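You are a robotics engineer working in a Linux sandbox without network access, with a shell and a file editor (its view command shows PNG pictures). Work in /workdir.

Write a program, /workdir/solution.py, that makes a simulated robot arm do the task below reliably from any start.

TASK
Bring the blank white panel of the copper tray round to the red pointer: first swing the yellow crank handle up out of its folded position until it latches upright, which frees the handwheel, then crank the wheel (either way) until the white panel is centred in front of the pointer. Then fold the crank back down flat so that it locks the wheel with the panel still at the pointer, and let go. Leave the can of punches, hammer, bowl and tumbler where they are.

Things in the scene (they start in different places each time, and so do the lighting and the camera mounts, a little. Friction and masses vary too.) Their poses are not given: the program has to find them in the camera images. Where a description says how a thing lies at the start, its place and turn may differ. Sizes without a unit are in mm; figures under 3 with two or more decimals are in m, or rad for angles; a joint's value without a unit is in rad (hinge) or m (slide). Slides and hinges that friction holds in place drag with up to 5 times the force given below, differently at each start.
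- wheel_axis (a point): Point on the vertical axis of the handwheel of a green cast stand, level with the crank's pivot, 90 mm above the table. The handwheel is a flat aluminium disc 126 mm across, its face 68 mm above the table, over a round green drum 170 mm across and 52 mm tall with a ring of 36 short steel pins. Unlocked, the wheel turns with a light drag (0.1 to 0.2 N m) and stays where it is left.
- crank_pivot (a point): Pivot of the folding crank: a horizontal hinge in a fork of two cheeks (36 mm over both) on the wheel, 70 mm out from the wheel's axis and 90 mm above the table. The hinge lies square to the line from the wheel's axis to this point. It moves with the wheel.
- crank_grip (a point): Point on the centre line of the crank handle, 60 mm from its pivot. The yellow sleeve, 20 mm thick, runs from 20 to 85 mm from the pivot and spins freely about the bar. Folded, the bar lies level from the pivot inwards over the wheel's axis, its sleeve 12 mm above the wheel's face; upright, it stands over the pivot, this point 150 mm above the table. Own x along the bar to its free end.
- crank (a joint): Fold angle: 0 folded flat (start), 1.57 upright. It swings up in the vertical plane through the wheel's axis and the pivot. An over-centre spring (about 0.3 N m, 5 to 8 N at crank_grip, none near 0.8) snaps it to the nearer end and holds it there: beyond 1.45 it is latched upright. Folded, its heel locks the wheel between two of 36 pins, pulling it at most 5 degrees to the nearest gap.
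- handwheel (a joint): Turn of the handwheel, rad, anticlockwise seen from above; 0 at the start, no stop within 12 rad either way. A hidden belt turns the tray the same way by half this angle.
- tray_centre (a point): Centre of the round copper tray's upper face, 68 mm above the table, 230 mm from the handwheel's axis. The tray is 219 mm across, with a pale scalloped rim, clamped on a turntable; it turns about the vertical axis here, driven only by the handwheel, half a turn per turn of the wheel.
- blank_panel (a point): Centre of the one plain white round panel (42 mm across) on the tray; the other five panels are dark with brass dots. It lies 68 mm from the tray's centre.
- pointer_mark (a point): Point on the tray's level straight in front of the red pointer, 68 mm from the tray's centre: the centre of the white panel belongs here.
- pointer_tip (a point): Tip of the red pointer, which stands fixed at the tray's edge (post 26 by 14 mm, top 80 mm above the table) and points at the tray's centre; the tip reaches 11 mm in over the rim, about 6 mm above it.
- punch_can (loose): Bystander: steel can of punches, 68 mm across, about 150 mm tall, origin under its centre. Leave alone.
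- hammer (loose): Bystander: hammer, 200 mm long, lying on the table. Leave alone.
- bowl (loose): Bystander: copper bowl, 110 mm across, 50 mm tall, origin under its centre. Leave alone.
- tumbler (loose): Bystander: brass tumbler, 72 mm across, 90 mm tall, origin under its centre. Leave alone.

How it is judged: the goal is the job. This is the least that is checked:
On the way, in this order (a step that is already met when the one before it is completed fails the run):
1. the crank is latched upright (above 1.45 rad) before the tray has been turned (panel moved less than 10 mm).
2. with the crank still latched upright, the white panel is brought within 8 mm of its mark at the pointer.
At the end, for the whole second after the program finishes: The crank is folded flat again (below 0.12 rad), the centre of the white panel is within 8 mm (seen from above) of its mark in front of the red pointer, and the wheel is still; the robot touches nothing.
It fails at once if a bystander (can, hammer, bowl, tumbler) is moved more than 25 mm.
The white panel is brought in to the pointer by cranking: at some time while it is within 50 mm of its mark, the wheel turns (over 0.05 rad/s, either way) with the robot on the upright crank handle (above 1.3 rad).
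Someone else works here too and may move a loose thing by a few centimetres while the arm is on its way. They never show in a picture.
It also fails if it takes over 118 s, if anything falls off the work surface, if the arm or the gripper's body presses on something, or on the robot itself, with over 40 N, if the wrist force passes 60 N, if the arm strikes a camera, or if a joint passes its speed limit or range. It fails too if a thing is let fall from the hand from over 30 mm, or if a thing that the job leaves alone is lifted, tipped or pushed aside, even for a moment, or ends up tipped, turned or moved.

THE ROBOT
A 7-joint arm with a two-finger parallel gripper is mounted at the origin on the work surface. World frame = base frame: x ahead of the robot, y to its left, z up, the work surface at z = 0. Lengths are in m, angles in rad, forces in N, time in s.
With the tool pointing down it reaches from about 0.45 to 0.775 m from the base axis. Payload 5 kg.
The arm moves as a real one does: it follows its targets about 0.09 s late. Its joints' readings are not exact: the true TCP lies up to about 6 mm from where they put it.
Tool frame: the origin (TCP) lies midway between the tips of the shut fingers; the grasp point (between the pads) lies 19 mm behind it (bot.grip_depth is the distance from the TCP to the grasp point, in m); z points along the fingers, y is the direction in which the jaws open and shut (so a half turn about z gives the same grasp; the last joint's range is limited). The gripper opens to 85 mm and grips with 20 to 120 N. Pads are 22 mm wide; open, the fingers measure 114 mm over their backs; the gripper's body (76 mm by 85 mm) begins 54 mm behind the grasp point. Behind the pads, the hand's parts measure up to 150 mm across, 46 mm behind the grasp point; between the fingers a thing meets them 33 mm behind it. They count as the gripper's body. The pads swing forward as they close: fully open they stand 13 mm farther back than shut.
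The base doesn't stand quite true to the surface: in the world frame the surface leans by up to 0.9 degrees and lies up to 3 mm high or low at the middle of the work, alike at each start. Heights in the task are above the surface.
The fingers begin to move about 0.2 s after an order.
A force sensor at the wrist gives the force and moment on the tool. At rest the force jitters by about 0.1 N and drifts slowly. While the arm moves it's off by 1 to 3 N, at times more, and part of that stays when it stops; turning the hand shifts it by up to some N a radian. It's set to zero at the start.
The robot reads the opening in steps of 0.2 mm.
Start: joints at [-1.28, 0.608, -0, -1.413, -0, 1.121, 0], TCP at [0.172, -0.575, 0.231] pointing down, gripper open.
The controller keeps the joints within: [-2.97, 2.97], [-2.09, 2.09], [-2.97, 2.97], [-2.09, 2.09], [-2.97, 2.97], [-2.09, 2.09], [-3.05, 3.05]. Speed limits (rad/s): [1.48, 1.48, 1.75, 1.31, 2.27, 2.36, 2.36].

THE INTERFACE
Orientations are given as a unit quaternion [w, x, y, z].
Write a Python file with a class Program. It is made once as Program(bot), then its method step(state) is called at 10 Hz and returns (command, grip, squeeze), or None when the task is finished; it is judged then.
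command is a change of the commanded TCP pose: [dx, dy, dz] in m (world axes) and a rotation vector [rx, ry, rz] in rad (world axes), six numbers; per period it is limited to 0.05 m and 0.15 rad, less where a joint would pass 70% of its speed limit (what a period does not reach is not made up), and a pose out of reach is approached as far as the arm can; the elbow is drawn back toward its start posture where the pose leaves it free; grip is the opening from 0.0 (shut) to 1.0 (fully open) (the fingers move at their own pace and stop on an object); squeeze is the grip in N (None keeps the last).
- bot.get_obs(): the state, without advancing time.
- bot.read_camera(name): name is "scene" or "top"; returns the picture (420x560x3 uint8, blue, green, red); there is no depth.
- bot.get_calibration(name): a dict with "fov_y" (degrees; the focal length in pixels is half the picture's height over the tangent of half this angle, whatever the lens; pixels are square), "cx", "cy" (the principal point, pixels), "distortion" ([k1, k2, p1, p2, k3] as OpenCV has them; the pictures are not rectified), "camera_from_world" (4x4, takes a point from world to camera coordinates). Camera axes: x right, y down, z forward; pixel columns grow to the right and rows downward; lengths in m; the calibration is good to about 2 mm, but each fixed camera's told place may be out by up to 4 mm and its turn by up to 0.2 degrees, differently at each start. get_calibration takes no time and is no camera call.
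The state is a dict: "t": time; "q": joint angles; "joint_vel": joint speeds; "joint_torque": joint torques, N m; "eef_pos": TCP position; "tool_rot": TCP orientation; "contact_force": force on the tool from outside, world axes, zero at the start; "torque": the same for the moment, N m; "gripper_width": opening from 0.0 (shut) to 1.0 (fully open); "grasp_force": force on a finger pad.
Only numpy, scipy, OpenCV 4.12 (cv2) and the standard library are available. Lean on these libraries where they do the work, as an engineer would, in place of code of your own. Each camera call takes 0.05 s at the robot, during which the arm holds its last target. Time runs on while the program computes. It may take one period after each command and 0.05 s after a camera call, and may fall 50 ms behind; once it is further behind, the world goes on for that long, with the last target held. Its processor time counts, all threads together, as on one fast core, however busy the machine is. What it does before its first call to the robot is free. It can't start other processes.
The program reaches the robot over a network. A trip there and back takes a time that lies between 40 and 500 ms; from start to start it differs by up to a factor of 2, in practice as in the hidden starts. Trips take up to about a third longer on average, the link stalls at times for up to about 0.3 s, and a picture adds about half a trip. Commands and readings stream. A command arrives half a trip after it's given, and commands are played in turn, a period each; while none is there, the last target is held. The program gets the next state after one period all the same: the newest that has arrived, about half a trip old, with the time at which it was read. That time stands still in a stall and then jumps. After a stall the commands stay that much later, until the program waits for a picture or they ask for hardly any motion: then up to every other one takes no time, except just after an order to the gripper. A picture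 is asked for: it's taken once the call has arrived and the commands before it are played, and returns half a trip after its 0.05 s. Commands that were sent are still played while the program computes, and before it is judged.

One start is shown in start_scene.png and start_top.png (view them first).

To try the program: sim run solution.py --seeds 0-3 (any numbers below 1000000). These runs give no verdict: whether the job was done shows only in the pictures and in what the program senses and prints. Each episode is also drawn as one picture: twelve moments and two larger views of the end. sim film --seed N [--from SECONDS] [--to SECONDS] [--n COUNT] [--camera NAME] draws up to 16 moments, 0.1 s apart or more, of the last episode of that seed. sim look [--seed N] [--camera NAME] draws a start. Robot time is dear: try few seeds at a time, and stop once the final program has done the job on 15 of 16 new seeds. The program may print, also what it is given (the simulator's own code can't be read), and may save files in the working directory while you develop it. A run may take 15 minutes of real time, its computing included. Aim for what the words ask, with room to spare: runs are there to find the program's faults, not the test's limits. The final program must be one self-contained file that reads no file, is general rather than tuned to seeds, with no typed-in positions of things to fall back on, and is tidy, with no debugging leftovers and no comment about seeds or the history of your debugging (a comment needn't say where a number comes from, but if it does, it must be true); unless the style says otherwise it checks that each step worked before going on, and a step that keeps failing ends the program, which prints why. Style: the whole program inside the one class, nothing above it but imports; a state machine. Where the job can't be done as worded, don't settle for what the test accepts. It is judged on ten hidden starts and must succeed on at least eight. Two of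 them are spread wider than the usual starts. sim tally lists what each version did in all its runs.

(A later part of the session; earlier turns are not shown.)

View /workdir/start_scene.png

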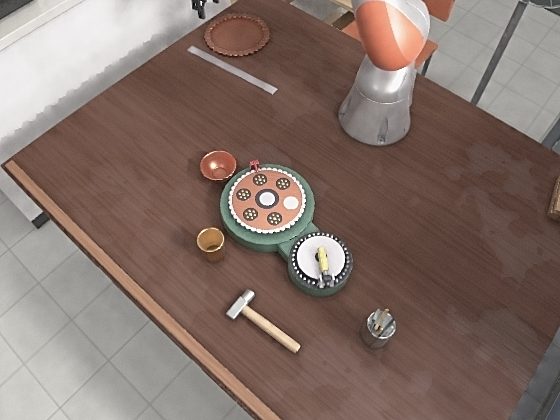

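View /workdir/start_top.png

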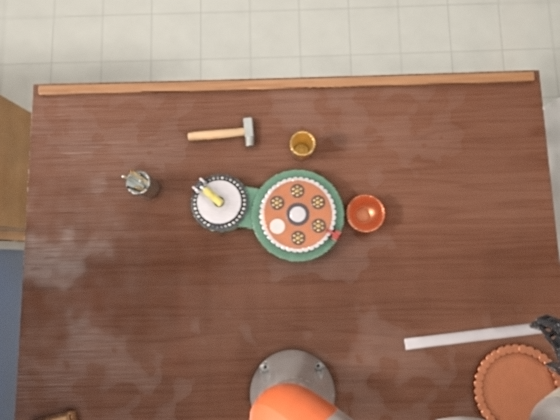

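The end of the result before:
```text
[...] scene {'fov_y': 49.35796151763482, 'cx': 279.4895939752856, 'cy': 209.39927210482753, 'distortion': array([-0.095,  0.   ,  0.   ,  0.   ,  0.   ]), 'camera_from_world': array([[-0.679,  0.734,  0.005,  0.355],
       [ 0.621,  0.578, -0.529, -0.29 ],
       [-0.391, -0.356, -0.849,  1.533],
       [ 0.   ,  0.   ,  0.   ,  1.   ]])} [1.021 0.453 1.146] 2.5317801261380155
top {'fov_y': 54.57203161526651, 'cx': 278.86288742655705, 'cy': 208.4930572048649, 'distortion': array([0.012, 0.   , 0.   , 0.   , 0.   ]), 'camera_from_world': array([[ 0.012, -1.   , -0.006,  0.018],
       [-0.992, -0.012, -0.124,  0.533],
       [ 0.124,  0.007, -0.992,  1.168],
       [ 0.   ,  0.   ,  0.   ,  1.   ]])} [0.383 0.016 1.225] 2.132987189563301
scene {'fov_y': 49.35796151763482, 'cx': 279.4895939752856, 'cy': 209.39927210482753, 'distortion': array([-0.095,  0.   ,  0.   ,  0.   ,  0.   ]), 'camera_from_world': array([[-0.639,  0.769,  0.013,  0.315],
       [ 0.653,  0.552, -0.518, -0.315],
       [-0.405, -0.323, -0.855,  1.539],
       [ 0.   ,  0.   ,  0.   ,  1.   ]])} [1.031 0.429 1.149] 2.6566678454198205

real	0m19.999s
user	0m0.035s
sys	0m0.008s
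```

```bash
cd /workdir; cat > dev/v0.py <<'E'
import pickle,glob,numpy as np,cv2
def proj(c,P):
    f=210/np.tan(np.radians(c['fov_y'])/2);K=np.array([[f,0,c['cx']],[0,f,c['cy']],[0,0,1]])
    T=c['camera_from_world'];r,_=cv2.Rodrigues(T[:3,:3])
    return cv2.projectPoints(P.reshape(-1,3),r,T[:3,3],K,c['distortion'])[0].reshape(P.shape[:-1]+(2,)).astype('f4')
rows=[]
for f in sorted(glob.glob('dev/data/*.pkl'))[:3]:
  d=pickle.load(open(f,'rb'));r=[]
  for n in d:
    X,Y=np.meshgrid(np.arange(.38,.78,.0007),np.arange(-.3,.3,.0007),indexing='ij')
    m=proj(d[n][1],np.dstack([X,Y,X*0+.068]))
    r.append(cv2.remap(d[n][0][0],m,None,cv2.INTER_CUBIC))
  rows.append(np.hstack(r))
cv2.imwrite('/tmp/z.png',np.vstack(rows))
E
python3 dev/v0.py
```

View /tmp/z.png

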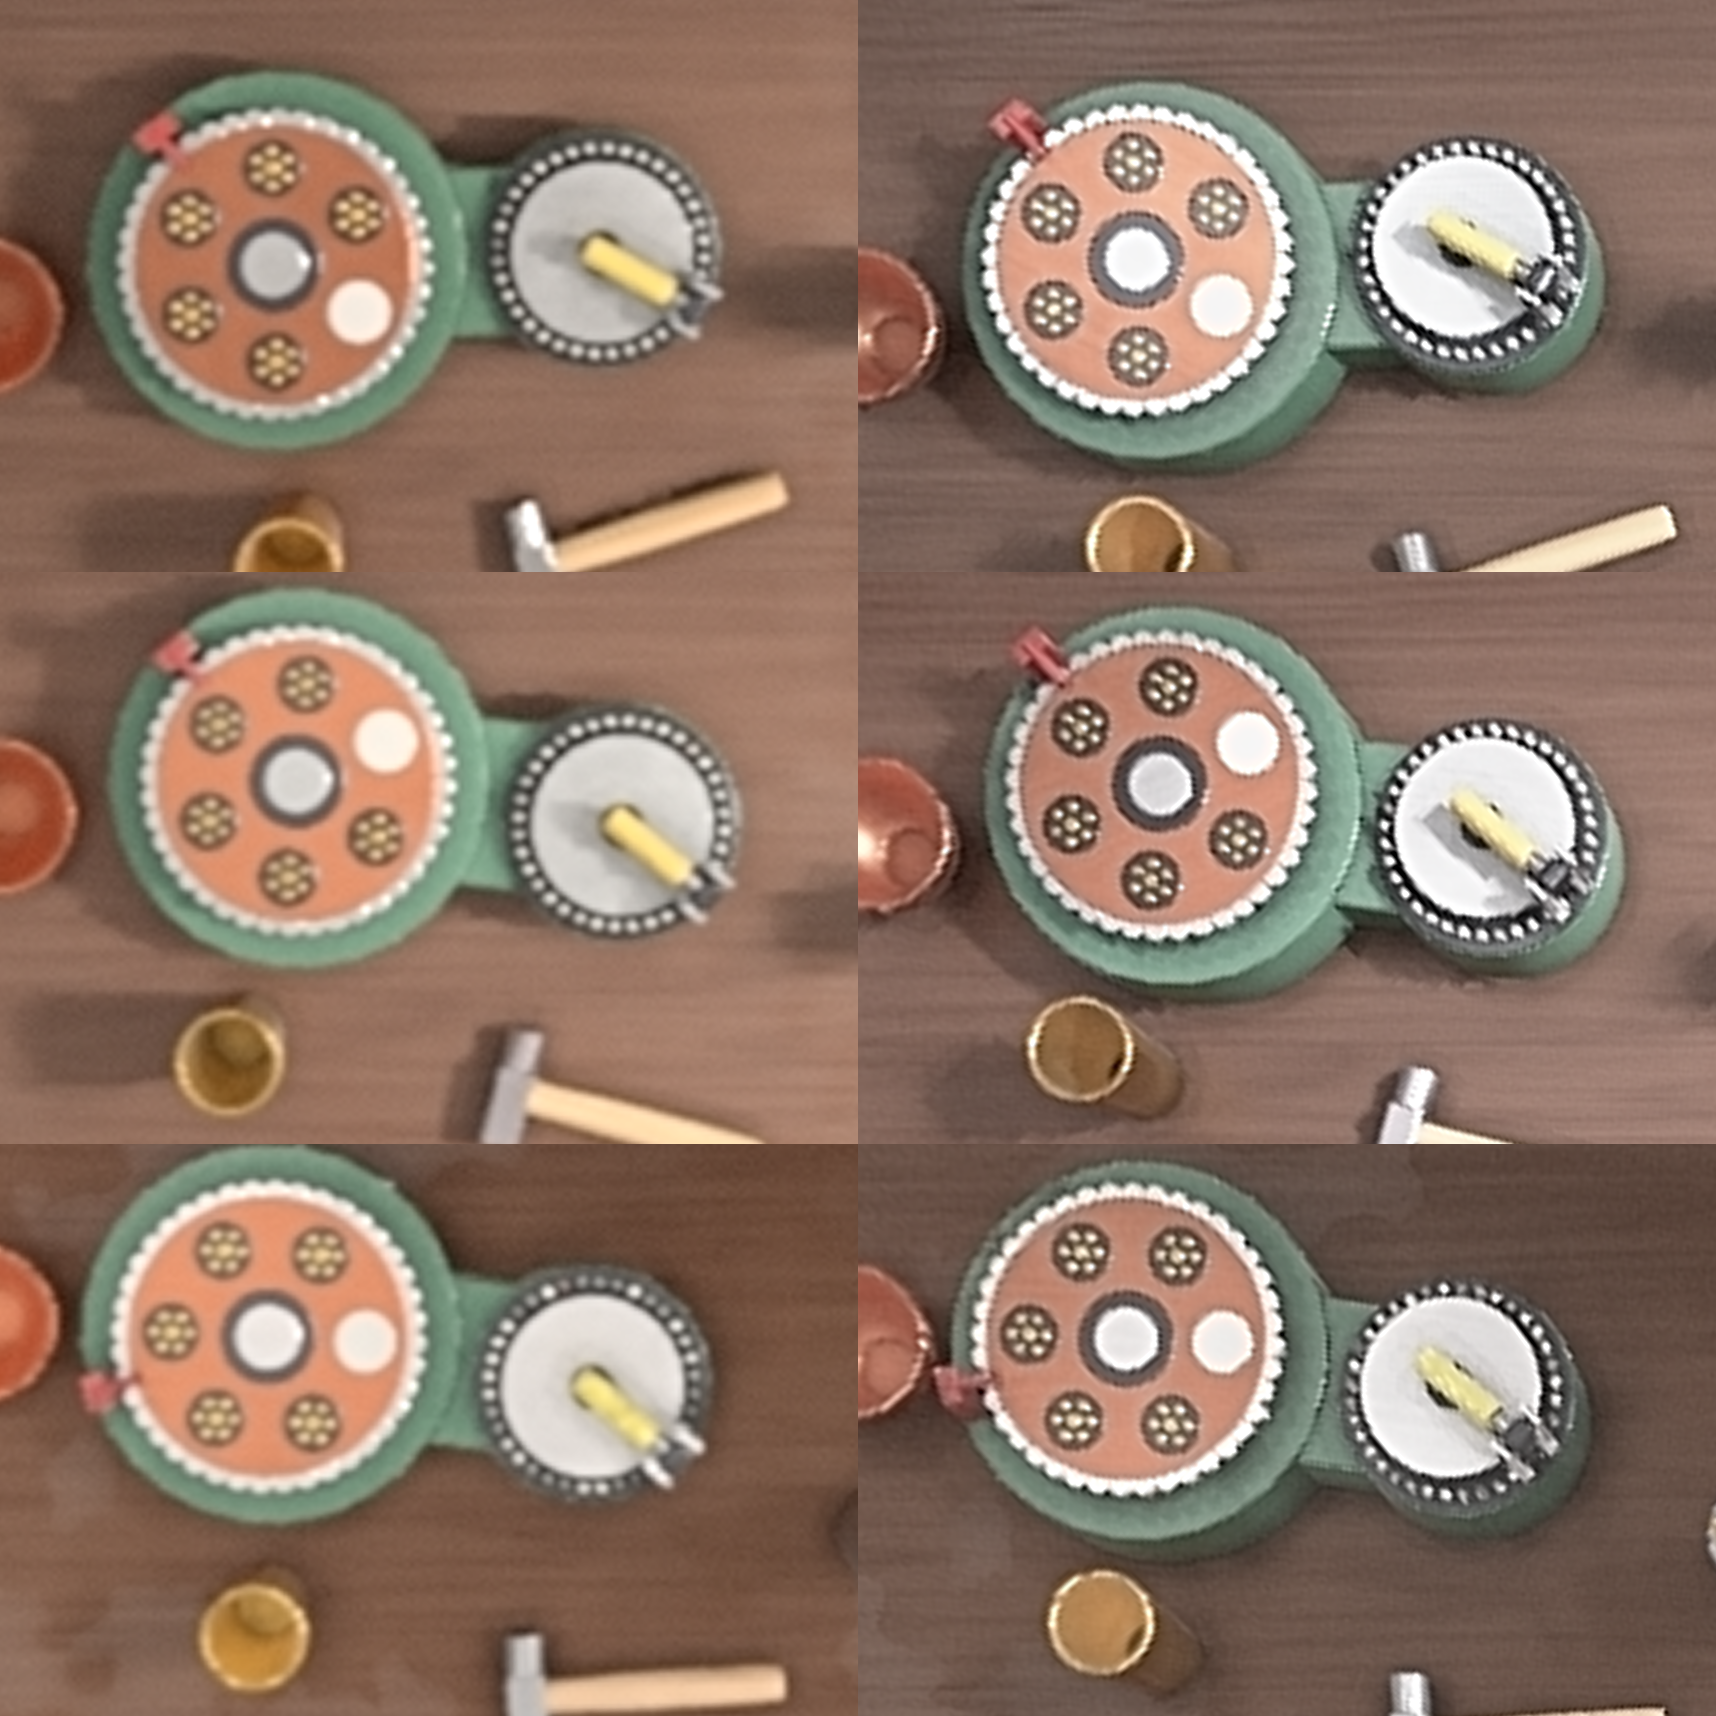

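```bash
cd /workdir; cat > dev/vis.py <<'E'
import numpy as np, cv2
from scipy.optimize import least_squares
class V:
    FACE_Z=.068; PIVOT_Z=.090; POINTER_Z=.080
    @staticmethod
    def unit(a): return np.stack([np.cos(a),np.sin(a)],-1)
    def sample(self, view, xy, z):
        image, cal = view
        f = image.shape[0] / 2 / np.tan(np.radians(cal["fov_y"]) / 2)
        K = np.array([[f, 0, cal["cx"]], [0, f, cal["cy"]], [0, 0, 1]])
        T = np.asarray(cal["camera_from_world"], float)
        pts = np.column_stack([xy.reshape(-1, 2), np.full(xy.size // 2, z)])
        px = cv2.projectPoints(pts, cv2.Rodrigues(T[:3, :3])[0], T[:3, 3].copy(), K, np.asarray(cal["distortion"], float))[0]
        return cv2.remap(image.astype(np.float32), px.reshape(xy.shape).astype(np.float32), None, cv2.INTER_CUBIC)
    @staticmethod
    def grid(centre, half, pitch):
        s = np.arange(-round(half/pitch), round(half/pitch)+1) * pitch
        return np.asarray(centre) + np.dstack(np.meshgrid(s, s, indexing="ij"))
    def polar(self, view, centre, radii, z, step=1.):
        ang=np.radians(np.arange(0,360,step))
        return ang,self.sample(view, centre+self.unit(ang)[:,None]*radii[None,:,None], z)
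    @staticmethod
    def redness(p): return (p[...,2]-p[...,1])/(p.sum(-1)+30)
    def coarse(self, view):
        xy=self.grid((.6,0),.56,.004); p=self.sample(view,xy,self.FACE_Z)
        r=np.linalg.norm(self.grid((0,0),.132,.004),axis=-1)
        def match(f,t):
            n=len(t)//2
            return np.pad(cv2.matchTemplate(f,t.astype('f4'),cv2.TM_CCOEFF_NORMED,mask=None),n)
        t=1.*((r>.034)&(r<.097))-1.*((r>.11)&(r<.132))
        s=match(self.redness(p),t); tray=xy.reshape(-1,2)[s.argmax()]; s1=s.max()
        r=np.linalg.norm(self.grid((0,0),.084,.004),axis=-1)
        s=match(p.min(-1),r<.063)
        s[abs(np.linalg.norm(xy-tray,axis=-1)-.23)>.015]=-1
        return tray,xy.reshape(-1,2)[s.argmax()],s1,s.max()
    def circle(self, view, centre, radius, feature):
        for span in (.010,.006):
            radii=radius+np.arange(-span,span,.0004)
            ang,p=self.polar(view,centre,radii,self.FACE_Z,3.)
            drop=-np.gradient(cv2.GaussianBlur(feature(p),(0,0),2.5,sigmaY=.5),axis=1)
            edge=centre+self.unit(ang)*radii[drop.argmax(1),None]
            fit=least_squares(lambda c:np.linalg.norm(edge-c[:2],axis=1)-c[2],[*centre,radius],loss='cauchy',f_scale=.0007)
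            centre=fit.x[:2]
        return centre,fit.x[2],np.mean(abs(fit.fun)<.0015)
    def peak(self,ang,score,width):
        s=np.convolve(np.tile(score,3),np.ones(width),'same')[len(ang):-len(ang)]
        k=s.argmax(); idx=np.arange(k-width,k+width+1)%len(ang)
        v=score[idx]; lo=np.percentile(v,15); hi=v.max()
        w=np.clip((v-lo)/(hi-lo)-.25,0,.5)
        d=w@self.unit(ang[idx])
        return np.arctan2(d[1],d[0]),hi-lo,w.sum()*2
    def panel(self,view,tray):
        ang,p=self.polar(view,tray,np.arange(.060,.076,.001),self.FACE_Z)
        return self.peak(ang,p.min(-1).mean(1),29)
    def pointer(self,view,tray,r0=.113,r1=.127):
        ang,p=self.polar(view,tray,np.arange(r0,r1,.001),self.POINTER_Z,.5)
        return self.peak(ang,(p[...,2]-p[...,1]-np.abs(p[...,1]-p[...,0])).mean(1),25)
    def sleeve(self,view,wheel):
        xy=self.grid(wheel,.066,.001); p=self.sample(view,xy,self.PIVOT_Z)
        y=np.minimum(p[...,1],p[...,2])-p[...,0]
        y[np.linalg.norm(xy-wheel,axis=-1)>.06]=0
        m=y>.45*np.percentile(y,98)
        n,lab,st,_=cv2.connectedComponentsWithStats(m.astype('u1'))
        pts=xy[lab==1+st[1:,4].argmax()]
        c=pts.mean(0); w,v=np.linalg.eigh(np.cov(pts.T)); d=v[:,1]*np.sign(v[:,1]@(c-wheel))
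        return np.arctan2(d[1],d[0]),c-wheel,np.sqrt(12*w)
    def pins(self,view,wheel,z=.058):
        ang,p=self.polar(view,wheel,np.arange(.070,.078,.001),z)
        return np.angle(p.mean((1,2))@np.exp(36j*ang))/36
if __name__=='__main__':
    import pickle,glob,time
    np.set_printoptions(precision=1,suppress=True)
    v=V();D=np.degrees
    for f in sorted(glob.glob('dev/data/*.pkl')):
        d=pickle.load(open(f,'rb'))
        for n in d:
            t0=time.time()
            view=(d[n][0][0],d[n][1])
            t,w,s1,s2=v.coarse(view)
            t,rt,qt=v.circle(view,t,.097,v.redness); w,rw,qw=v.circle(view,w,.063,lambda p:p.min(-1))
            pa=v.panel(view,t);po=v.pointer(view,t);po2=v.pointer(view,t,.102,.108);sl=v.sleeve(view,w)
            ax=np.arctan2(*(t-w)[::-1]); u=v.unit(sl[0])
            print(n[:3],'%.2f %.2f'%(s1,s2),t*1e3,w*1e3,'r %.1f %.1f q %.2f %.2f d %.1f'%(rt*1e3,rw*1e3,qt,qw,1e3*np.linalg.norm(t-w)),
              '| pan %.1f %.0f %.0f ptr %.1f %.0f %.0f tip %.1f diff %.1f| cr %.1f rel %.1f'%(D(pa[0]-ax)%360,pa[1],pa[2],D(po[0]-ax),po[1],po[2],D(po2[0]-ax),D(po[0]-pa[0])%360,D(sl[0]),D(sl[0]-ax)),np.array([u@sl[1],u[0]*sl[1][1]-u[1]*sl[1][0]])*1e3,sl[2]*1e3,'pin %.1f'%(D(v.pins(view,w)-ax)%10),'%.2f'%(time.time()-t0))
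E
python3 dev/vis.py
```

```text
top 0.80 0.76 [ 565.3 -108.9] [555.9 120.7] r 96.8 63.4 q 0.93 0.89 d 229.7 | pan 149.0 139 36 ptr -52.1 121 26 tip -52.1 diff 158.9| cr 60.5 rel 148.2 [19.3  0. ] [22.7 65.8] pin 3.9 0.09
sce 0.62 0.70 [ 561.5 -105.7] [552.  123.2] r 98.2 63.0 q 0.95 0.93 d 229.2 | pan 149.4 105 35 ptr -51.9 74 25 tip -52.8 diff 158.7| cr 59.8 rel 147.4 [15.5  0.7] [20.4 64.8] pin 3.8 0.08
top 0.81 0.76 [525.9 -92.6] [556.4 135.2] r 97.5 63.5 q 0.93 0.92 d 229.8 | pan 211.7 119 36 ptr -39.6 116 24 tip -39.5 diff 108.7| cr 50.6 rel 148.3 [18.1  0.3] [22.9 66.3] pin 3.8 0.08
sce 0.68 0.67 [528.2 -89.3] [558.9 138.5] r 98.1 63.0 q 1.00 0.92 d 229.9 | pan 212.4 137 36 ptr -39.6 68 24 tip -40.0 diff 108.0| cr 49.9 rel 147.6 [14.9  0.7] [20.3 64.5] pin 3.8 0.09
top 0.79 0.82 [ 514.5 -113. ] [549.4 114.5] r 97.1 63.9 q 0.97 0.90 d 230.1 | pan 185.7 114 36 ptr 26.2 112 24 tip 26.3 diff 200.5| cr 49.5 rel 148.2 [18.2 -0.1] [23.  64.9] pin 4.0 0.08
sce 0.69 0.79 [ 516.2 -112.8] [550.  114.5] r 98.0 63.1 q 0.99 0.96 d 229.8 | pan 186.7 126 36 ptr 28.4 48 28 tip 30.3 diff 201.7| cr 49.1 rel 147.5 [14.4  0.2] [21.2 64.2] pin 3.9 0.08
top 0.80 0.75 [528.4  54. ] [424.6 257.7] r 97.1 63.5 q 0.93 0.95 d 228.7 | pan 186.1 120 36 ptr -10.8 103 23 tip -10.6 diff 163.1| cr 85.8 rel 148.8 [17.8 -0.8] [23.8 66.8] pin 4.1 0.08
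sce 0.70 0.70 [536.6  52.4] [432.3 256.3] r 98.1 62.8 q 0.96 0.88 d 229.0 | pan 187.0 129 36 ptr -6.7 59 30 tip -7.8 diff 166.3| cr 84.3 rel 147.2 [15.9  1.3] [28.3 64.4] pin 3.9 0.08
top 0.80 0.81 [ 488.9 -172.8] [456.9  54.9] r 97.2 63.5 q 0.97 0.93 d 229.9 | pan 204.6 94 35 ptr -20.1 95 24 tip -20.3 diff 135.3| cr 66.0 rel 148.0 [17.4  0.8] [23.3 63.9] pin 3.8 0.08
sce 0.69 0.69 [ 492.  -173.7] [459.3  53.9] r 98.0 63.0 q 0.99 0.90 d 230.0 | pan 205.2 139 35 ptr -18.7 53 25 tip -16.7 diff 136.1| cr 65.7 rel 147.5 [14.5  1.2] [21.9 64.5] pin 3.8 0.08
top 0.80 0.77 [540.8 -17.2] [560.7 210.7] r 97.1 63.3 q 0.90 0.90 d 228.7 | pan 230.4 107 35 ptr -37.8 123 24 tip -37.7 diff 91.8| cr 52.9 rel 147.9 [18.5  0.5] [22.1 65.3] pin 3.9 0.08
sce 0.67 0.70 [538.7 -18.5] [558.4 211.2] r 98.7 63.5 q 0.96 0.90 d 230.5 | pan 231.4 118 35 ptr -37.6 77 24 tip -37.6 diff 91.0| cr 52.0 rel 146.9 [15.6  0.8] [20.2 64.8] pin 3.9 0.08
top 0.78 0.78 [ 456.4 -163.1] [499.6  62.1] r 96.6 63.3 q 0.94 0.95 d 229.2 | pan 118.3 133 36 ptr -52.8 109 25 tip -53.1 diff 188.9| cr 47.2 rel 148.0 [17.9 -0.3] [22.9 64.5] pin 3.9 0.08
sce 0.68 0.69 [ 459.  -166.4] [501.8  59.9] r 97.7 62.9 q 0.93 0.90 d 230.3 | pan 118.1 170 36 ptr -52.6 59 25 tip -54.0 diff 189.3| cr 47.2 rel 147.9 [14.8  0.1] [21.  65.6] pin 4.0 0.08
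top 0.74 0.83 [506.7 -64.5] [559.  158.9] r 96.5 63.6 q 0.97 0.92 d 229.4 | pan 220.4 124 36 ptr 36.4 130 25 tip 36.2 diff 176.0| cr 45.0 rel 148.2 [18.3  0.1] [22.7 65.5] pin 3.8 0.08
sce 0.63 0.78 [506. -61.] [559.4 162.4] r 98.3 63.2 q 0.97 0.96 d 229.7 | pan 221.5 130 35 ptr 39.7 65 27 tip 40.9 diff 178.2| cr 45.1 rel 148.6 [14.4  0.2] [20.5 63.5] pin 3.9 0.08
top 0.73 0.82 [571.4 -75.7] [527.3 149.5] r 97.0 64.1 q 0.90 0.91 d 229.4 | pan 125.8 106 36 ptr -15.0 136 24 tip -15.0 diff 219.2| cr 68.4 rel 147.3 [17.7  0.3] [23.8 66. ] pin 3.9 0.08
sce 0.65 0.80 [579.4 -75.6] [534.7 149.7] r 98.0 63.3 q 0.98 0.88 d 229.7 | pan 126.3 108 35 ptr -12.9 58 25 tip -10.9 diff 220.8| cr 68.5 rel 147.3 [15.6  0.5] [22.  62.7] pin 3.7 0.08
top 0.74 0.75 [ 451.7 -207.3] [532.6   7.9] r 97.2 63.3 q 0.95 0.90 d 229.9 | pan 115.5 117 36 ptr 48.1 118 25 tip 48.2 diff 292.6| cr 37.5 rel 148.1 [18.3  0.1] [23.4 65.6] pin 3.8 0.08
sce 0.61 0.73 [ 448.4 -205.5] [529.    8.3] r 98.0 62.7 q 0.88 0.97 d 228.5 | pan 114.6 136 35 ptr 52.6 54 31 tip 53.1 diff 298.0| cr 38.3 rel 148.9 [14.5 -0.1] [20.3 64.9] pin 4.1 0.08
top 0.79 0.78 [431.3 -81.5] [538.5 121.5] r 97.2 63.5 q 0.95 0.94 d 229.6 | pan 169.8 111 35 ptr 39.0 110 24 tip 39.1 diff 229.2| cr 30.4 rel 148.2 [17.4  0.3] [23.7 64.8] pin 3.8 0.08
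sce 0.66 0.81 [436.9 -78.3] [543.9 124.1] r 98.2 62.9 q 0.94 0.92 d 229.0 | pan 170.1 113 35 ptr 42.3 47 28 tip 44.2 diff 232.2| cr 30.9 rel 148.8 [14.7 -0.2] [20.7 63.7] pin 4.0 0.08
top 0.80 0.76 [ 474.7 -177.2] [592.3  19.2] r 97.1 63.2 q 0.88 0.92 d 228.9 | pan 241.2 121 36 ptr -43.2 112 25 tip -43.1 diff 75.6| cr 27.6 rel 148.5 [18.4  0.2] [24.4 65.1] pin 3.9 0.08
sce 0.69 0.72 [ 480.8 -180.4] [598.7  16.7] r 98.3 62.8 q 0.90 0.96 d 229.7 | pan 242.2 128 36 ptr -44.2 60 27 tip -46.2 diff 73.6| cr 28.9 rel 149.8 [15.4 -0.6] [21.2 66.2] pin 4.0 0.08
```

```bash
cd /workdir; cat dev/vis.py | sed '/^if __name__/,$d' > dev/exp1.py; cat >> dev/exp1.py <<'E'
from scipy.spatial.transform import Rotation as Rot
class Program(V):
    def __init__(s,bot): s.bot=bot; s.g=s.run(); s.grip=1.; s.sq=20; s.log=[]; s.tag=''
    def step(s,st):
        s.st=st
        try: c=next(s.g)
        except StopIteration:
            open('/workdir/dev/log.txt','w').write('\n'.join(s.log)); return None
        f=lambda v,k=1,p=1:' '.join('%7.*f'%(p,x*k) for x in v)
        s.log.append('%6.2f %s c %s e %s F %s M %s w %.1f %.1f g %.1f'%(st['t'],s.tag,f(s.B.T@(s.p-s.o),1e3),f(s.B.T@(st['eef_pos']-s.o),1e3),f(s.B.T@st['contact_force']),f(s.B.T@st['torque'],1,2),s.grip*85,st['gripper_width']*85,st['grasp_force']))
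        return c,s.grip,s.sq
    def to(s,p,R=None):
        R=s.R if R is None else R
        c=np.r_[p-s.p,(R*s.R.inv()).as_rotvec()]; s.p=np.array(p); s.R=R; return c
    def wait(s,n):
        for _ in range(n): yield np.zeros(6)
    def move(s,p,R=None,v=.1):
        R=s.R if R is None else R
        p0,R0=s.p,s.R; rv=(R*R0.inv()).as_rotvec()
        n=int(max(np.linalg.norm(p-p0)/v,np.linalg.norm(rv)/.6)*15)+1
        for k in range(1,n+1):
            a=k/n;a=a*a*(3-2*a)
            yield s.to(p0+a*(p-p0),Rot.from_rotvec(a*rv)*R0)
    def run(s):
        s.p=np.array(s.st['eef_pos']); s.R=Rot.from_quat(np.roll(s.st['tool_rot'],-1)); print(s.R.as_matrix().round(2),s.bot.grip_depth)
        ws=[]
        for n in ('scene','top'):
            view=(s.bot.read_camera(n),s.bot.get_calibration(n))
            t,w,_,_=s.coarse(view); w=s.circle(view,w,.063,lambda p:p.min(-1))[0]; ws.append(w)
        a=s.sleeve(view,w)[0]; w=np.mean(ws,0); print(ws,a)
        u=np.r_[s.unit(a),0]; z=np.array([0,0,1.]); h=np.cross(z,u)
        s.B=np.c_[u,h,z]; s.o=np.r_[w,0]
        L=lambda *x:s.o+s.B@np.array(x)*1e-3
        R=Rot.from_matrix(np.c_[-u,h,-z])
        s.grip=0
        yield from s.move(np.array([.45,-.3,.26]),v=.3)
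        yield from s.move(L(10,0,250),R,v=.25)
        yield from s.move(L(10,0,113))
        yield from s.wait(10); print(s.st['q'])
        F0=s.st['contact_force'].copy()
        s.tag='touch'
        while s.st['contact_force'][2]-F0[2]<6 and s.p[2]>.085:
            yield s.to(s.p-z*.0003)
        yield from s.wait(10)
        zt=s.st['eef_pos'][2]*1e3
        yield from s.move(L(10,0,zt+8)); s.grip=.55
        yield from s.wait(12)
        s.tag='down'
        yield from s.move(L(10,0,zt-21),v=.04)
        yield from s.wait(6)
        s.tag='close'; s.grip=0
        yield from s.wait(20)
        s.tag='lat'
        for k in range(4):
            fy=(s.st['contact_force']-F0)@h
            yield s.to(s.p+h*.001*np.sign(fy))
            yield from s.wait(9)
        s.grip=.55
        yield from s.wait(12)
        import pickle
        pickle.dump([s.bot.read_camera(n) for n in ('top','scene')],open('/workdir/dev/im.pkl','wb'))
E
sim run dev/exp1.py --seeds 0; awk 'NR>75' dev/log.txt
```

```text
seed 0: ran (26.41 s)
  peaks (forces smoothed over 0.04 s; joint_speed as a share of its limit): {'wrist_N': 20.34, 'joint_speed': 0.43}
  printed:
    [[ 0.29 -0.96  0.  ]
     [-0.96 -0.29  0.  ]
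     [-0.   -0.   -1.  ]] 0.0187
    [array([0.54996944, 0.11451691]), array([0.54931747, 0.11450433])] 0.8635170563186565
    [ 0.21354135  0.70464556  0.00370246 -1.59893204 -0.00322165  0.83801738
      2.49658834]
seed 0 drawn, picture: /workdir/pics/film_13_0.png
1 run
  8.27  c    10.0     0.0   113.0 e    10.0     0.0   113.0 F     0.3    -0.5     0.1 M   -0.03   -0.01    0.00 w 0.0 0.0 g 0.0
  8.38  c    10.0     0.0   113.0 e    10.0     0.0   113.0 F     0.3    -0.8    -0.4 M   -0.02   -0.02    0.00 w 0.0 0.0 g 0.0
  8.47  c    10.0     0.0   113.0 e    10.0     0.0   113.0 F     0.1    -0.8     0.2 M   -0.03   -0.01    0.00 w 0.0 0.0 g 0.0
  8.57 touch c    10.0     0.0   112.7 e    10.0     0.0   113.0 F     0.2    -0.7     0.1 M   -0.02   -0.01   -0.01 w 0.0 0.0 g 0.0
  8.68 touch c    10.0     0.0   112.4 e    10.0    -0.0   113.0 F    -0.0    -0.7    -0.1 M   -0.02   -0.01    0.01 w 0.0 0.0 g 0.0
  8.78 touch c    10.0     0.0   112.1 e    10.0     0.0   113.0 F     0.3    -1.1    -0.0 M   -0.01    0.00   -0.00 w 0.0 0.0 g 0.0
  8.88 touch c    10.0     0.0   111.8 e    10.0     0.0   113.0 F    -0.1    -0.9    -0.2 M   -0.02   -0.00   -0.02 w 0.0 0.0 g 0.0
  8.96 touch c    10.0     0.0   111.5 e    10.0    -0.0   113.0 F     0.2    -1.0     0.2 M   -0.02    0.01   -0.01 w 0.0 0.0 g 0.0
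  9.05 touch c    10.0     0.0   111.2 e    10.0    -0.0   112.8 F    -0.3    -0.8    -0.1 M   -0.00    0.00   -0.00 w 0.0 0.0 g 0.0
  9.17 touch c    10.0     0.0   110.9 e    10.0     0.0   112.4 F    -0.1    -0.7     0.1 M   -0.03    0.00   -0.02 w 0.0 0.0 g 0.0
  9.28 touch c    10.0     0.0   110.6 e    10.0     0.0   112.1 F     0.1    -0.6     0.5 M   -0.03    0.00    0.02 w 0.0 0.0 g 0.0
  9.36 touch c    10.0     0.0   110.3 e    10.0     0.0   111.8 F     0.2    -0.6     0.1 M   -0.02   -0.02    0.01 w 0.0 0.0 g 0.0
  9.43 touch c    10.0     0.0   110.0 e    10.0     0.0   111.6 F    -0.1    -0.9     0.1 M   -0.02    0.01   -0.01 w 0.0 0.0 g 0.0
  9.57 touch c    10.0     0.0   109.7 e    10.0     0.0   111.2 F    -0.1    -0.8    -0.1 M   -0.01   -0.00   -0.01 w 0.0 0.0 g 0.0
  9.65 touch c    10.0     0.0   109.4 e    10.0     0.0   111.0 F    -0.4    -1.0     0.2 M   -0.02    0.03    0.00 w 0.0 0.0 g 0.0
  9.76 touch c    10.0     0.0   109.1 e    10.0     0.0   110.6 F    -0.4    -1.0     0.0 M   -0.03    0.00    0.00 w 0.0 0.0 g 0.0
  9.87 touch c    10.0     0.0   108.8 e    10.0     0.0   110.3 F    -0.3    -0.9    -0.2 M   -0.03   -0.00    0.01 w 0.0 0.0 g 0.0
  9.97 touch c    10.0     0.0   108.5 e    10.0     0.0   110.0 F    -0.6    -0.7    -0.1 M   -0.01    0.01    0.00 w 0.0 0.0 g 0.0
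 10.07 touch c    10.0     0.0   108.2 e    10.0     0.0   109.7 F    -0.4    -0.6     0.4 M   -0.04    0.01   -0.01 w 0.0 0.0 g 0.0
 10.18 touch c    10.0     0.0   107.9 e    10.0     0.0   109.4 F     0.0    -0.9     0.3 M   -0.04    0.00    0.01 w 0.0 0.0 g 0.0
 10.25 touch c    10.0     0.0   107.6 e    10.0     0.0   109.2 F    -0.3    -0.6     0.4 M   -0.03   -0.01    0.01 w 0.0 0.0 g 0.0
 10.37 touch c    10.0     0.0   107.3 e    10.0     0.0   108.8 F    -0.3    -0.7     0.3 M   -0.03    0.01   -0.01 w 0.0 0.0 g 0.0
 10.47 touch c    10.0     0.0   107.0 e    10.0     0.0   108.5 F     0.4    -0.8     0.3 M   -0.03   -0.01   -0.00 w 0.0 0.0 g 0.0
 10.57 touch c    10.0     0.0   106.7 e    10.0     0.0   108.2 F    -0.2    -0.6     0.2 M   -0.03   -0.00   -0.01 w 0.0 0.0 g 0.0
 10.68 touch c    10.0     0.0   106.4 e    10.0     0.0   107.9 F     0.0    -0.7     0.3 M   -0.01    0.00    0.00 w 0.0 0.0 g 0.0
 10.78 touch c    10.0     0.0   106.1 e    10.0     0.0   107.6 F     0.1    -0.6     0.2 M   -0.02    0.01   -0.01 w 0.0 0.0 g 0.0
 10.87 touch c    10.0     0.0   105.8 e    10.0     0.0   107.3 F     0.0    -0.7     0.3 M   -0.03   -0.01    0.01 w 0.0 0.0 g 0.0
 10.96 touch c    10.0     0.0   105.5 e    10.0     0.0   107.0 F     0.2    -0.7    -0.1 M   -0.02   -0.01    0.01 w 0.0 0.0 g 0.0
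 11.07 touch c    10.0     0.0   105.2 e    10.0     0.0   106.7 F    -0.0    -0.4    -0.2 M   -0.01   -0.01    0.01 w 0.0 0.0 g 0.0
 11.17 touch c    10.0     0.0   104.9 e    10.0     0.0   106.4 F    -0.3    -0.4    -0.1 M   -0.03   -0.01    0.00 w 0.0 0.0 g 0.0
 11.27 touch c    10.0     0.0   104.6 e    10.0     0.0   106.1 F    -0.1    -0.5    -0.1 M   -0.02    0.00   -0.00 w 0.0 0.0 g 0.0
 11.35 touch c    10.0     0.0   104.3 e    10.0     0.0   105.9 F    -0.2    -0.4    -0.2 M   -0.02    0.01   -0.00 w 0.0 0.0 g 0.0
 11.40 touch c    10.0     0.0   104.0 e    10.0     0.0   105.7 F    -0.3    -0.5     0.1 M   -0.02    0.01    0.01 w 0.0 0.0 g 0.0
 11.52 touch c    10.0     0.0   103.7 e    10.0     0.0   105.4 F    -0.1    -0.5    -0.2 M    0.00    0.01   -0.01 w 0.0 0.0 g 0.0
 11.66 touch c    10.0     0.0   103.4 e    10.0     0.0   104.9 F    -0.1    -0.6     0.1 M   -0.01   -0.01    0.00 w 0.0 0.0 g 0.0
 11.75 touch c    10.0     0.0   103.1 e    10.0     0.0   104.7 F    -0.1    -0.9    -0.1 M   -0.02   -0.00    0.01 w 0.0 0.0 g 0.0
 11.86 touch c    10.0     0.0   102.8 e    10.0     0.0   104.3 F     0.2    -0.6     0.2 M   -0.03   -0.00   -0.00 w 0.0 0.0 g 0.0
 11.96 touch c    10.0     0.0   102.5 e    10.0     0.0   104.0 F     0.3    -1.0    -0.2 M   -0.01   -0.02    0.01 w 0.0 0.0 g 0.0
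 12.06 touch c    10.0     0.0   102.2 e    10.0     0.0   103.7 F     0.4    -0.9    -0.3 M   -0.02   -0.02    0.00 w 0.0 0.0 g 0.0
 12.18 touch c    10.0     0.0   101.9 e    10.0     0.0   103.4 F    -0.0    -1.0    -0.3 M   -0.02   -0.01    0.03 w 0.0 0.0 g 0.0
 12.28 touch c    10.0     0.0   101.6 e    10.0     0.0   103.1 F     0.0    -0.7    -0.2 M   -0.01    0.01    0.01 w 0.0 0.0 g 0.0
 12.37 touch c    10.0     0.0   101.3 e    10.0     0.0   102.8 F     0.3    -0.6     0.0 M   -0.02   -0.01    0.01 w 0.0 0.0 g 0.0
 12.45 touch c    10.0     0.0   101.0 e    10.0     0.0   102.6 F    -0.1    -0.4     0.2 M   -0.01   -0.00   -0.02 w 0.0 0.0 g 0.1
 12.57 touch c    10.0     0.0   100.7 e    10.0    -0.0   102.3 F    -0.7    -0.4     4.4 M    0.05    0.19    0.01 w 0.0 0.0 g 2.1
 12.68 touch c    10.0     0.0   100.7 e    10.0    -0.1   102.0 F    -1.7    -0.3     7.3 M    0.05    0.39    0.01 w 0.0 0.0 g 3.7
 12.77 touch c    10.0     0.0   100.7 e    10.0    -0.1   101.8 F    -2.5    -0.4    10.3 M    0.06    0.55    0.01 w 0.0 0.0 g 5.2
 12.83 touch c    10.0     0.0   100.7 e    10.0    -0.2   101.7 F    -2.9    -0.3    12.6 M    0.06    0.65    0.00 w 0.0 0.0 g 6.3
 12.97 touch c    10.0     0.0   100.7 e    10.0    -0.2   101.4 F    -4.4    -0.5    16.9 M    0.07    0.94   -0.00 w 0.0 0.0 g 8.4
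 13.07 touch c    10.0     0.0   100.7 e    10.0    -0.3   101.2 F    -4.9    -0.5    19.2 M    0.09    1.09   -0.00 w 0.0 0.0 g 9.8
 13.12 touch c    10.0     0.0   100.7 e    10.0    -0.3   101.2 F    -5.1    -0.4    19.7 M    0.09    1.08   -0.00 w 0.0 0.0 g 9.9
 13.27 touch c    10.0     0.0   100.7 e    10.0    -0.3   101.2 F    -5.0    -0.3    19.7 M    0.09    1.10    0.01 w 0.0 0.0 g 9.9
 13.37 touch c    10.0     0.0   100.7 e    10.0    -0.3   101.2 F    -5.0    -0.2    19.8 M    0.08    1.08    0.00 w 0.0 0.0 g 9.9
 13.43 touch c    10.0     0.0   100.7 e    10.0    -0.3   101.2 F    -5.1    -0.1    19.8 M    0.08    1.10    0.03 w 0.0 0.0 g 9.9
 13.55 touch c    10.0     0.0   100.7 e    10.0    -0.3   101.2 F    -5.1    -0.4    19.6 M    0.05    1.12    0.00 w 0.0 0.0 g 9.9
 13.66 touch c    10.0     0.0   105.0 e    10.0    -0.3   101.2 F    -5.0    -0.6    19.8 M    0.08    1.11    0.02 w 0.0 0.0 g 9.9
 13.77 touch c    10.0     0.0   109.2 e    10.0    -0.3   101.2 F    -5.0    -0.2    19.9 M    0.06    1.11   -0.01 w 0.0 0.0 g 9.9
 13.87 touch c    10.0     0.0   109.2 e    10.0    -0.3   101.2 F    -5.1    -0.3    19.8 M    0.09    1.09    0.02 w 46.8 0.0 g 9.9
 13.93 touch c    10.0     0.0   109.2 e    10.0    -0.3   101.2 F    -4.8    -0.2    19.9 M    0.08    1.12   -0.01 w 46.8 0.0 g 9.9
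 14.07 touch c    10.0     0.0   109.2 e    10.0    -0.2   102.0 F    -1.8    -1.0     7.7 M   -0.08    0.43    0.01 w 46.8 0.0 g 4.0
 14.18 touch c    10.0     0.0   109.2 e    10.0     0.0   105.3 F     0.1    -0.3    -0.0 M   -0.02    0.00   -0.00 w 46.8 0.0 g 0.0
 14.28 touch c    10.0     0.0   109.2 e    10.1    -0.1   108.7 F    -0.1    -0.8     0.6 M   -0.01   -0.01   -0.00 w 46.8 0.0 g 0.0
 14.33 touch c    10.0     0.0   109.2 e    10.1    -0.0   109.2 F    -0.0    -0.6     0.0 M   -0.01   -0.01   -0.00 w 46.8 0.0 g 0.0
 14.47 touch c    10.0     0.0   109.2 e    10.0    -0.0   109.2 F    -0.1    -0.8    -0.1 M   -0.02    0.01   -0.00 w 46.8 9.6 g 0.0
 14.56 touch c    10.0     0.0   109.2 e    10.0     0.0   109.2 F    -0.3    -0.8     0.1 M   -0.02    0.01   -0.01 w 46.8 23.3 g 0.0
 14.67 touch c    10.0     0.0   109.2 e    10.0     0.0   109.2 F    -0.2    -0.8     0.1 M   -0.01    0.01   -0.02 w 46.8 39.4 g 0.0
 14.75 touch c    10.0     0.0   109.2 e    10.0     0.0   109.2 F    -0.3    -0.7    -0.1 M   -0.03    0.01    0.01 w 46.8 46.7 g 0.0
 14.88 touch c    10.0     0.0   109.2 e    10.0     0.0   109.2 F    -0.0    -0.7    -0.2 M   -0.01    0.01   -0.01 w 46.8 46.7 g 0.0
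 14.96 touch c    10.0     0.0   109.2 e    10.0     0.0   109.2 F     0.0    -0.5    -0.2 M   -0.02   -0.01    0.01 w 46.8 46.7 g 0.0
 15.07 down c    10.0     0.0   108.6 e    10.0     0.0   109.2 F    -0.1    -0.7    -0.1 M   -0.01    0.02   -0.00 w 46.8 46.7 g 0.0
 15.17 down c    10.0     0.0   106.7 e    10.0     0.0   109.2 F    -0.2    -0.6    -0.1 M   -0.03    0.01    0.01 w 46.8 46.7 g 0.0
 15.25 down c    10.0     0.0   103.9 e    10.0     0.0   109.2 F    -0.0    -0.6     0.0 M   -0.03    0.01    0.00 w 46.8 46.7 g 0.0
 15.33 down c    10.0     0.0   100.5 e    10.0     0.0   109.2 F     0.0    -0.7    -0.2 M   -0.02   -0.01    0.00 w 46.8 46.7 g 0.0
 15.47 down c    10.0     0.0    96.7 e    10.0    -0.0   109.1 F    -0.2    -0.8    -0.1 M   -0.02    0.01   -0.01 w 46.8 46.7 g 0.0
 15.57 down c    10.0     0.0    92.8 e    10.0    -0.0   108.3 F    -0.4    -1.0     0.4 M   -0.04   -0.00   -0.00 w 46.8 46.7 g 0.0
 15.65 down c    10.0     0.0    88.9 e    10.0    -0.0   107.0 F     0.1    -1.5    -0.1 M   -0.04   -0.00   -0.00 w 46.8 46.7 g 0.0
 15.78 down c    10.0     0.0    85.5 e    10.0    -0.0   103.6 F     0.3    -0.5    -0.3 M   -0.01   -0.01    0.01 w 46.8 46.7 g 0.0
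 15.88 down c    10.0     0.0    82.8 e    10.0    -0.0   100.2 F     0.1    -0.6     0.2 M   -0.02    0.00    0.01 w 46.8 46.7 g 0.0
 15.92 down c    10.0     0.0    80.9 e    10.0    -0.0    98.7 F     0.4    -0.6    -0.2 M   -0.01   -0.02    0.02 w 46.8 46.7 g 0.0
 16.00 down c    10.0     0.0    80.2 e    10.0    -0.0    95.5 F     0.1    -0.6     0.4 M   -0.03    0.00   -0.01 w 46.8 46.7 g 0.0
 16.15 down c    10.0     0.0    80.2 e    10.0     0.0    89.7 F     0.0    -0.8    -0.5 M   -0.03    0.00    0.01 w 46.8 46.7 g 0.0
 16.27 down c    10.0     0.0    80.2 e    10.0     0.0    85.7 F    -0.3    -1.0     0.1 M   -0.01    0.02    0.01 w 46.8 46.7 g 0.0
 16.38 down c    10.0     0.0    80.2 e    10.0     0.0    82.8 F    -0.6    -0.5    -0.3 M   -0.01   -0.01    0.00 w 46.8 46.7 g 0.0
 16.40 down c    10.0     0.0    80.2 e    10.0     0.0    82.2 F    -0.6    -0.4    -0.2 M   -0.01    0.01   -0.01 w 46.8 46.7 g 0.0
 16.56 down c    10.0     0.0    80.2 e    10.0     0.0    80.4 F     0.1    -0.8    -0.5 M   -0.02   -0.03   -0.00 w 46.8 46.7 g 0.0
 16.63 down c    10.0     0.0    80.2 e    10.0     0.0    80.2 F     0.1    -0.8    -0.2 M   -0.00   -0.00    0.01 w 46.8 46.7 g 0.0
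 16.73 close c    10.0     0.0    80.2 e    10.0     0.0    80.2 F     0.4    -0.7    -0.3 M   -0.02   -0.02    0.01 w 0.0 46.7 g 0.0
 16.81 close c    10.0     0.0    80.2 e    10.0     0.0    80.2 F     0.3    -0.3    -0.3 M   -0.04   -0.01   -0.01 w 0.0 46.7 g 0.0
 16.96 close c    10.0     0.0    80.2 e    10.0     0.0    80.2 F     0.3    -0.6    -0.2 M   -0.03   -0.02    0.00 w 0.0 46.7 g 0.0
 17.03 close c    10.0     0.0    80.2 e    10.0     0.0    80.2 F     0.3    -0.7    -0.1 M   -0.02   -0.01    0.00 w 0.0 46.7 g 0.0
 17.13 close c    10.0     0.0    80.2 e    10.0     0.0    80.2 F     0.3    -0.7    -0.1 M   -0.02   -0.03    0.00 w 0.0 46.7 g 0.0
 17.26 close c    10.0     0.0    80.2 e    10.0     0.0    80.2 F     0.4    -0.7    -0.0 M   -0.04   -0.03   -0.00 w 0.0 46.7 g 0.0
 17.38 close c    10.0     0.0    80.2 e    10.0     0.0    80.2 F     0.3    -0.9    -0.3 M   -0.01   -0.01    0.01 w 0.0 36.1 g 0.0
 17.48 close c    10.0     0.0    80.2 e    10.0     0.0    80.2 F     0.1    -1.5    -0.3 M   -0.52    0.10    0.02 w 0.0 21.0 g 1.5
 17.54 close c    10.0     0.0    80.2 e    10.0    -0.4    80.3 F    -0.7    -5.5     0.1 M   -0.99    0.17    0.09 w 0.0 19.0 g 25.5
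 17.62 close c    10.0     0.0    80.2 e    10.0    -0.4    80.3 F    -1.0    -5.9    -0.3 M   -1.07    0.19    0.06 w 0.0 19.0 g 25.5
 17.77 close c    10.0     0.0    80.2 e    10.0    -0.4    80.3 F    -0.7    -5.9    -0.1 M   -1.05    0.18    0.07 w 0.0 19.0 g 25.5
 17.84 close c    10.0     0.0    80.2 e    10.0    -0.4    80.3 F    -0.8    -5.6    -0.2 M   -1.03    0.20    0.07 w 0.0 19.0 g 25.5
 17.94 close c    10.0     0.0    80.2 e    10.0    -0.4    80.3 F    -1.1    -5.8    -0.2 M   -1.06    0.19    0.06 w 0.0 19.0 g 25.5
 18.07 close c    10.0     0.0    80.2 e    10.0    -0.4    80.3 F    -0.8    -5.5     0.0 M   -1.05    0.17    0.08 w 0.0 19.0 g 25.5
 18.18 close c    10.0     0.0    80.2 e    10.0    -0.4    80.3 F    -0.7    -5.9    -0.3 M   -1.06    0.20    0.07 w 0.0 19.0 g 25.5
 18.25 close c    10.0     0.0    80.2 e    10.0    -0.4    80.3 F    -1.1    -5.7     0.0 M   -1.05    0.20    0.08 w 0.0 19.0 g 25.5
 18.34 close c    10.0     0.0    80.2 e    10.0    -0.4    80.3 F    -1.1    -5.9    -0.3 M   -1.05    0.18    0.09 w 0.0 19.0 g 25.5
 18.38 close c    10.0     0.0    80.2 e    10.0    -0.4    80.3 F    -0.9    -5.5    -0.1 M   -1.03    0.20    0.09 w 0.0 19.0 g 25.5
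 18.55 close c    10.0     0.0    80.2 e    10.0    -0.4    80.3 F    -0.8    -5.8    -0.2 M   -1.06    0.21    0.05 w 0.0 19.0 g 25.5
 18.68 close c    10.0     0.0    80.2 e    10.0    -0.4    80.3 F    -0.9    -5.8    -0.1 M   -1.06    0.21    0.06 w 0.0 19.0 g 25.5
 18.77 lat c    10.0    -1.0    80.2 e    10.0    -0.4    80.3 F    -1.1    -5.6    -0.3 M   -1.04    0.19    0.07 w 0.0 19.0 g 25.5
 18.86 lat c    10.0    -1.0    80.2 e    10.0    -0.4    80.3 F    -0.8    -5.7    -0.1 M   -1.07    0.20    0.08 w 0.0 19.0 g 25.5
 18.93 lat c    10.0    -1.0    80.2 e    10.0    -0.4    80.3 F    -1.0    -5.8    -0.3 M   -1.06    0.20    0.07 w 0.0 19.0 g 25.5
 19.04 lat c    10.0    -1.0    80.2 e    10.0    -0.4    80.3 F    -1.1    -5.7    -0.3 M   -1.06    0.18    0.09 w 0.0 19.0 g 25.5
 19.18 lat c    10.0    -1.0    80.2 e     9.9    -0.6    80.3 F    -1.3    -3.9     0.2 M   -0.74    0.29    0.12 w 0.0 19.0 g 25.5
 19.27 lat c    10.0    -1.0    80.2 e     9.9    -0.9    80.3 F    -1.4     0.2     1.7 M    0.15    0.29    0.13 w 0.0 19.0 g 25.7
 19.37 lat c    10.0    -1.0    80.2 e     9.9    -0.9    80.2 F    -1.7     0.7     1.9 M    0.24    0.30    0.14 w 0.0 19.0 g 25.7
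 19.46 lat c    10.0    -1.0    80.2 e     9.9    -0.9    80.2 F    -1.6     0.7     2.1 M    0.24    0.33    0.13 w 0.0 19.0 g 25.7
 19.52 lat c    10.0    -1.0    80.2 e     9.9    -0.9    80.2 F    -1.6     0.2     1.8 M    0.22    0.33    0.12 w 0.0 19.0 g 25.7
 19.67 lat c    10.0    -1.0    80.2 e     9.9    -0.9    80.2 F    -1.6     0.8     1.8 M    0.22    0.32    0.11 w 0.0 19.0 g 25.7
 19.77 lat c    10.0     0.0    80.2 e     9.9    -0.9    80.2 F    -1.4     0.5     1.9 M    0.23    0.32    0.12 w 0.0 19.0 g 25.7
 19.87 lat c    10.0     0.0    80.2 e     9.9    -0.9    80.2 F    -1.7     0.4     2.0 M    0.23    0.31    0.12 w 0.0 19.0 g 25.7
 19.98 lat c    10.0     0.0    80.2 e     9.9    -0.9    80.2 F    -1.7     0.5     1.8 M    0.24    0.32    0.13 w 0.0 19.0 g 25.7
 20.07 lat c    10.0     0.0    80.2 e     9.9    -0.9    80.2 F    -1.5     0.4     1.8 M    0.24    0.31    0.13 w 0.0 19.0 g 25.7
 20.18 lat c    10.0     0.0    80.2 e    10.0    -0.8    80.2 F    -0.8    -1.4     1.8 M   -0.10    0.20    0.10 w 0.0 19.0 g 25.7
 20.27 lat c    10.0     0.0    80.2 e    10.0    -0.5    80.3 F    -1.3    -5.8    -0.0 M   -1.06    0.23    0.02 w 0.0 19.0 g 25.5
 20.38 lat c    10.0     0.0    80.2 e    10.0    -0.5    80.3 F    -1.1    -6.2    -0.3 M   -1.11    0.21    0.03 w 0.0 19.0 g 25.4
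 20.48 lat c    10.0     0.0    80.2 e    10.0    -0.5    80.3 F    -0.9    -6.2    -0.2 M   -1.14    0.19    0.02 w 0.0 19.0 g 25.4
 20.55 lat c    10.0     0.0    80.2 e    10.0    -0.5    80.3 F    -1.1    -6.0    -0.3 M   -1.12    0.18    0.04 w 0.0 19.0 g 25.4
 20.68 lat c    10.0     0.0    80.2 e    10.0    -0.5    80.3 F    -0.9    -6.1    -0.3 M   -1.13    0.20    0.04 w 0.0 19.0 g 25.4
 20.72 lat c    10.0    -1.0    80.2 e    10.0    -0.5    80.3 F    -1.0    -6.1    -0.1 M   -1.12    0.20    0.03 w 0.0 19.0 g 25.4
 20.82 lat c    10.0    -1.0    80.2 e    10.0    -0.5    80.3 F    -1.2    -6.2    -0.2 M   -1.11    0.18    0.05 w 0.0 19.0 g 25.4
 20.98 lat c    10.0    -1.0    80.2 e    10.0    -0.5    80.3 F    -0.9    -6.1    -0.4 M   -1.11    0.19    0.02 w 0.0 19.0 g 25.4
 21.07 lat c    10.0    -1.0    80.2 e    10.0    -0.5    80.3 F    -0.8    -6.2    -0.5 M   -1.12    0.19    0.03 w 0.0 19.0 g 25.4
 21.17 lat c    10.0    -1.0    80.2 e     9.9    -0.6    80.3 F    -1.3    -4.8     0.1 M   -0.89    0.26    0.06 w 0.0 19.0 g 25.5
 21.24 lat c    10.0    -1.0    80.2 e     9.9    -0.8    80.3 F    -1.4    -0.8     1.4 M   -0.02    0.28    0.13 w 0.0 19.0 g 25.6
 21.38 lat c    10.0    -1.0    80.2 e     9.9    -0.9    80.2 F    -1.7     0.6     2.5 M    0.23    0.33    0.13 w 0.0 19.0 g 25.7
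 21.48 lat c    10.0    -1.0    80.2 e     9.9    -0.9    80.2 F    -1.5     0.7     2.3 M    0.23    0.34    0.12 w 0.0 19.0 g 25.7
 21.56 lat c    10.0    -1.0    80.2 e     9.9    -0.9    80.2 F    -1.5     0.6     2.3 M    0.20    0.31    0.14 w 0.0 19.0 g 25.7
 21.67 lat c    10.0    -1.0    80.2 e     9.9    -0.9    80.2 F    -1.4     0.5     2.1 M    0.20    0.32    0.11 w 0.0 19.0 g 25.7
 21.77 lat c    10.0     0.0    80.2 e     9.9    -0.9    80.2 F    -1.7     0.5     2.1 M    0.22    0.34    0.13 w 0.0 19.0 g 25.7
 21.87 lat c    10.0     0.0    80.2 e     9.9    -0.9    80.2 F    -1.4     0.5     2.4 M    0.22    0.33    0.13 w 0.0 19.0 g 25.7
 21.94 lat c    10.0     0.0    80.2 e     9.9    -0.9    80.2 F    -1.5     0.7     2.2 M    0.21    0.32    0.13 w 0.0 19.0 g 25.7
 22.04 lat c    10.0     0.0    80.2 e     9.9    -0.9    80.2 F    -1.5     0.6     2.1 M    0.21    0.34    0.13 w 0.0 19.0 g 25.7
 22.15 lat c    10.0     0.0    80.2 e     9.9    -0.9    80.2 F    -1.4     0.3     2.0 M    0.12    0.28    0.11 w 0.0 19.0 g 25.7
 22.15 lat c    10.0     0.0    80.2 e     9.9    -0.9    80.2 F    -1.4     0.3     2.0 M    0.12    0.28    0.11 w 0.0 19.0 g 25.7
 22.35 lat c    10.0     0.0    80.2 e    10.0    -0.5    80.3 F    -0.6    -5.6    -0.1 M   -1.12    0.19    0.03 w 0.0 19.0 g 25.4
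 22.48 lat c    10.0     0.0    80.2 e    10.0    -0.5    80.3 F    -0.4    -6.1     0.0 M   -1.12    0.18    0.03 w 0.0 19.0 g 25.4
 22.57 lat c    10.0     0.0    80.2 e    10.0    -0.5    80.3 F    -0.8    -6.0     0.1 M   -1.14    0.17    0.04 w 0.0 19.0 g 25.4
 22.66 lat c    10.0     0.0    80.2 e    10.0    -0.5    80.3 F    -0.8    -5.8     0.1 M   -1.13    0.18    0.03 w 0.0 19.0 g 25.4
 22.77 lat c    10.0     0.0    80.2 e    10.0    -0.5    80.3 F    -0.8    -5.8     0.1 M   -1.11    0.20    0.05 w 46.8 19.0 g 25.4
 22.88 lat c    10.0     0.0    80.2 e    10.0    -0.5    80.3 F    -0.8    -5.6     0.1 M   -1.10    0.17    0.02 w 46.8 19.0 g 25.4
 22.95 lat c    10.0     0.0    80.2 e    10.0    -0.5    80.3 F    -0.7    -5.8     0.0 M   -1.12    0.17    0.04 w 46.8 19.0 g 25.4
 23.03 lat c    10.0     0.0    80.2 e    10.0    -0.5    80.3 F    -0.8    -5.7     0.1 M   -1.11    0.19    0.03 w 46.8 19.0 g 25.4
 23.13 lat c    10.0     0.0    80.2 e    10.0    -0.5    80.3 F    -0.7    -6.0     0.1 M   -1.11    0.18    0.01 w 46.8 19.0 g 25.4
 23.23 lat c    10.0     0.0    80.2 e    10.0    -0.5    80.3 F    -0.6    -5.5     0.0 M   -1.13    0.18    0.03 w 46.8 19.0 g 25.4
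 23.38 lat c    10.0     0.0    80.2 e    10.0    -0.1    80.2 F     0.3    -0.3    -0.2 M   -0.00   -0.01    0.00 w 46.8 29.8 g 0.0
 23.47 lat c    10.0     0.0    80.2 e    10.0     0.0    80.2 F    -0.0    -0.6    -0.1 M   -0.02    0.00   -0.00 w 46.8 43.5 g 0.0
 23.54 lat c    10.0     0.0    80.2 e    10.0     0.0    80.2 F     0.1    -0.4     0.2 M   -0.01   -0.00    0.01 w 46.8 46.7 g 0.0
 23.67 lat c    10.0     0.0    80.2 e    10.0     0.0    80.2 F    -0.0    -0.5    -0.3 M   -0.03    0.00   -0.01 w 46.8 46.7 g 0.0
 23.75 lat c    10.0     0.0    80.2 e    10.0     0.0    80.2 F    -0.0    -0.2    -0.2 M   -0.02    0.00    0.00 w 46.8 46.7 g 0.0
 23.88 lat c    10.0     0.0    80.2 e    10.0     0.0    80.2 F     0.1    -0.5     0.6 M   -0.02   -0.01    0.02 w 46.8 46.7 g 0.0
```

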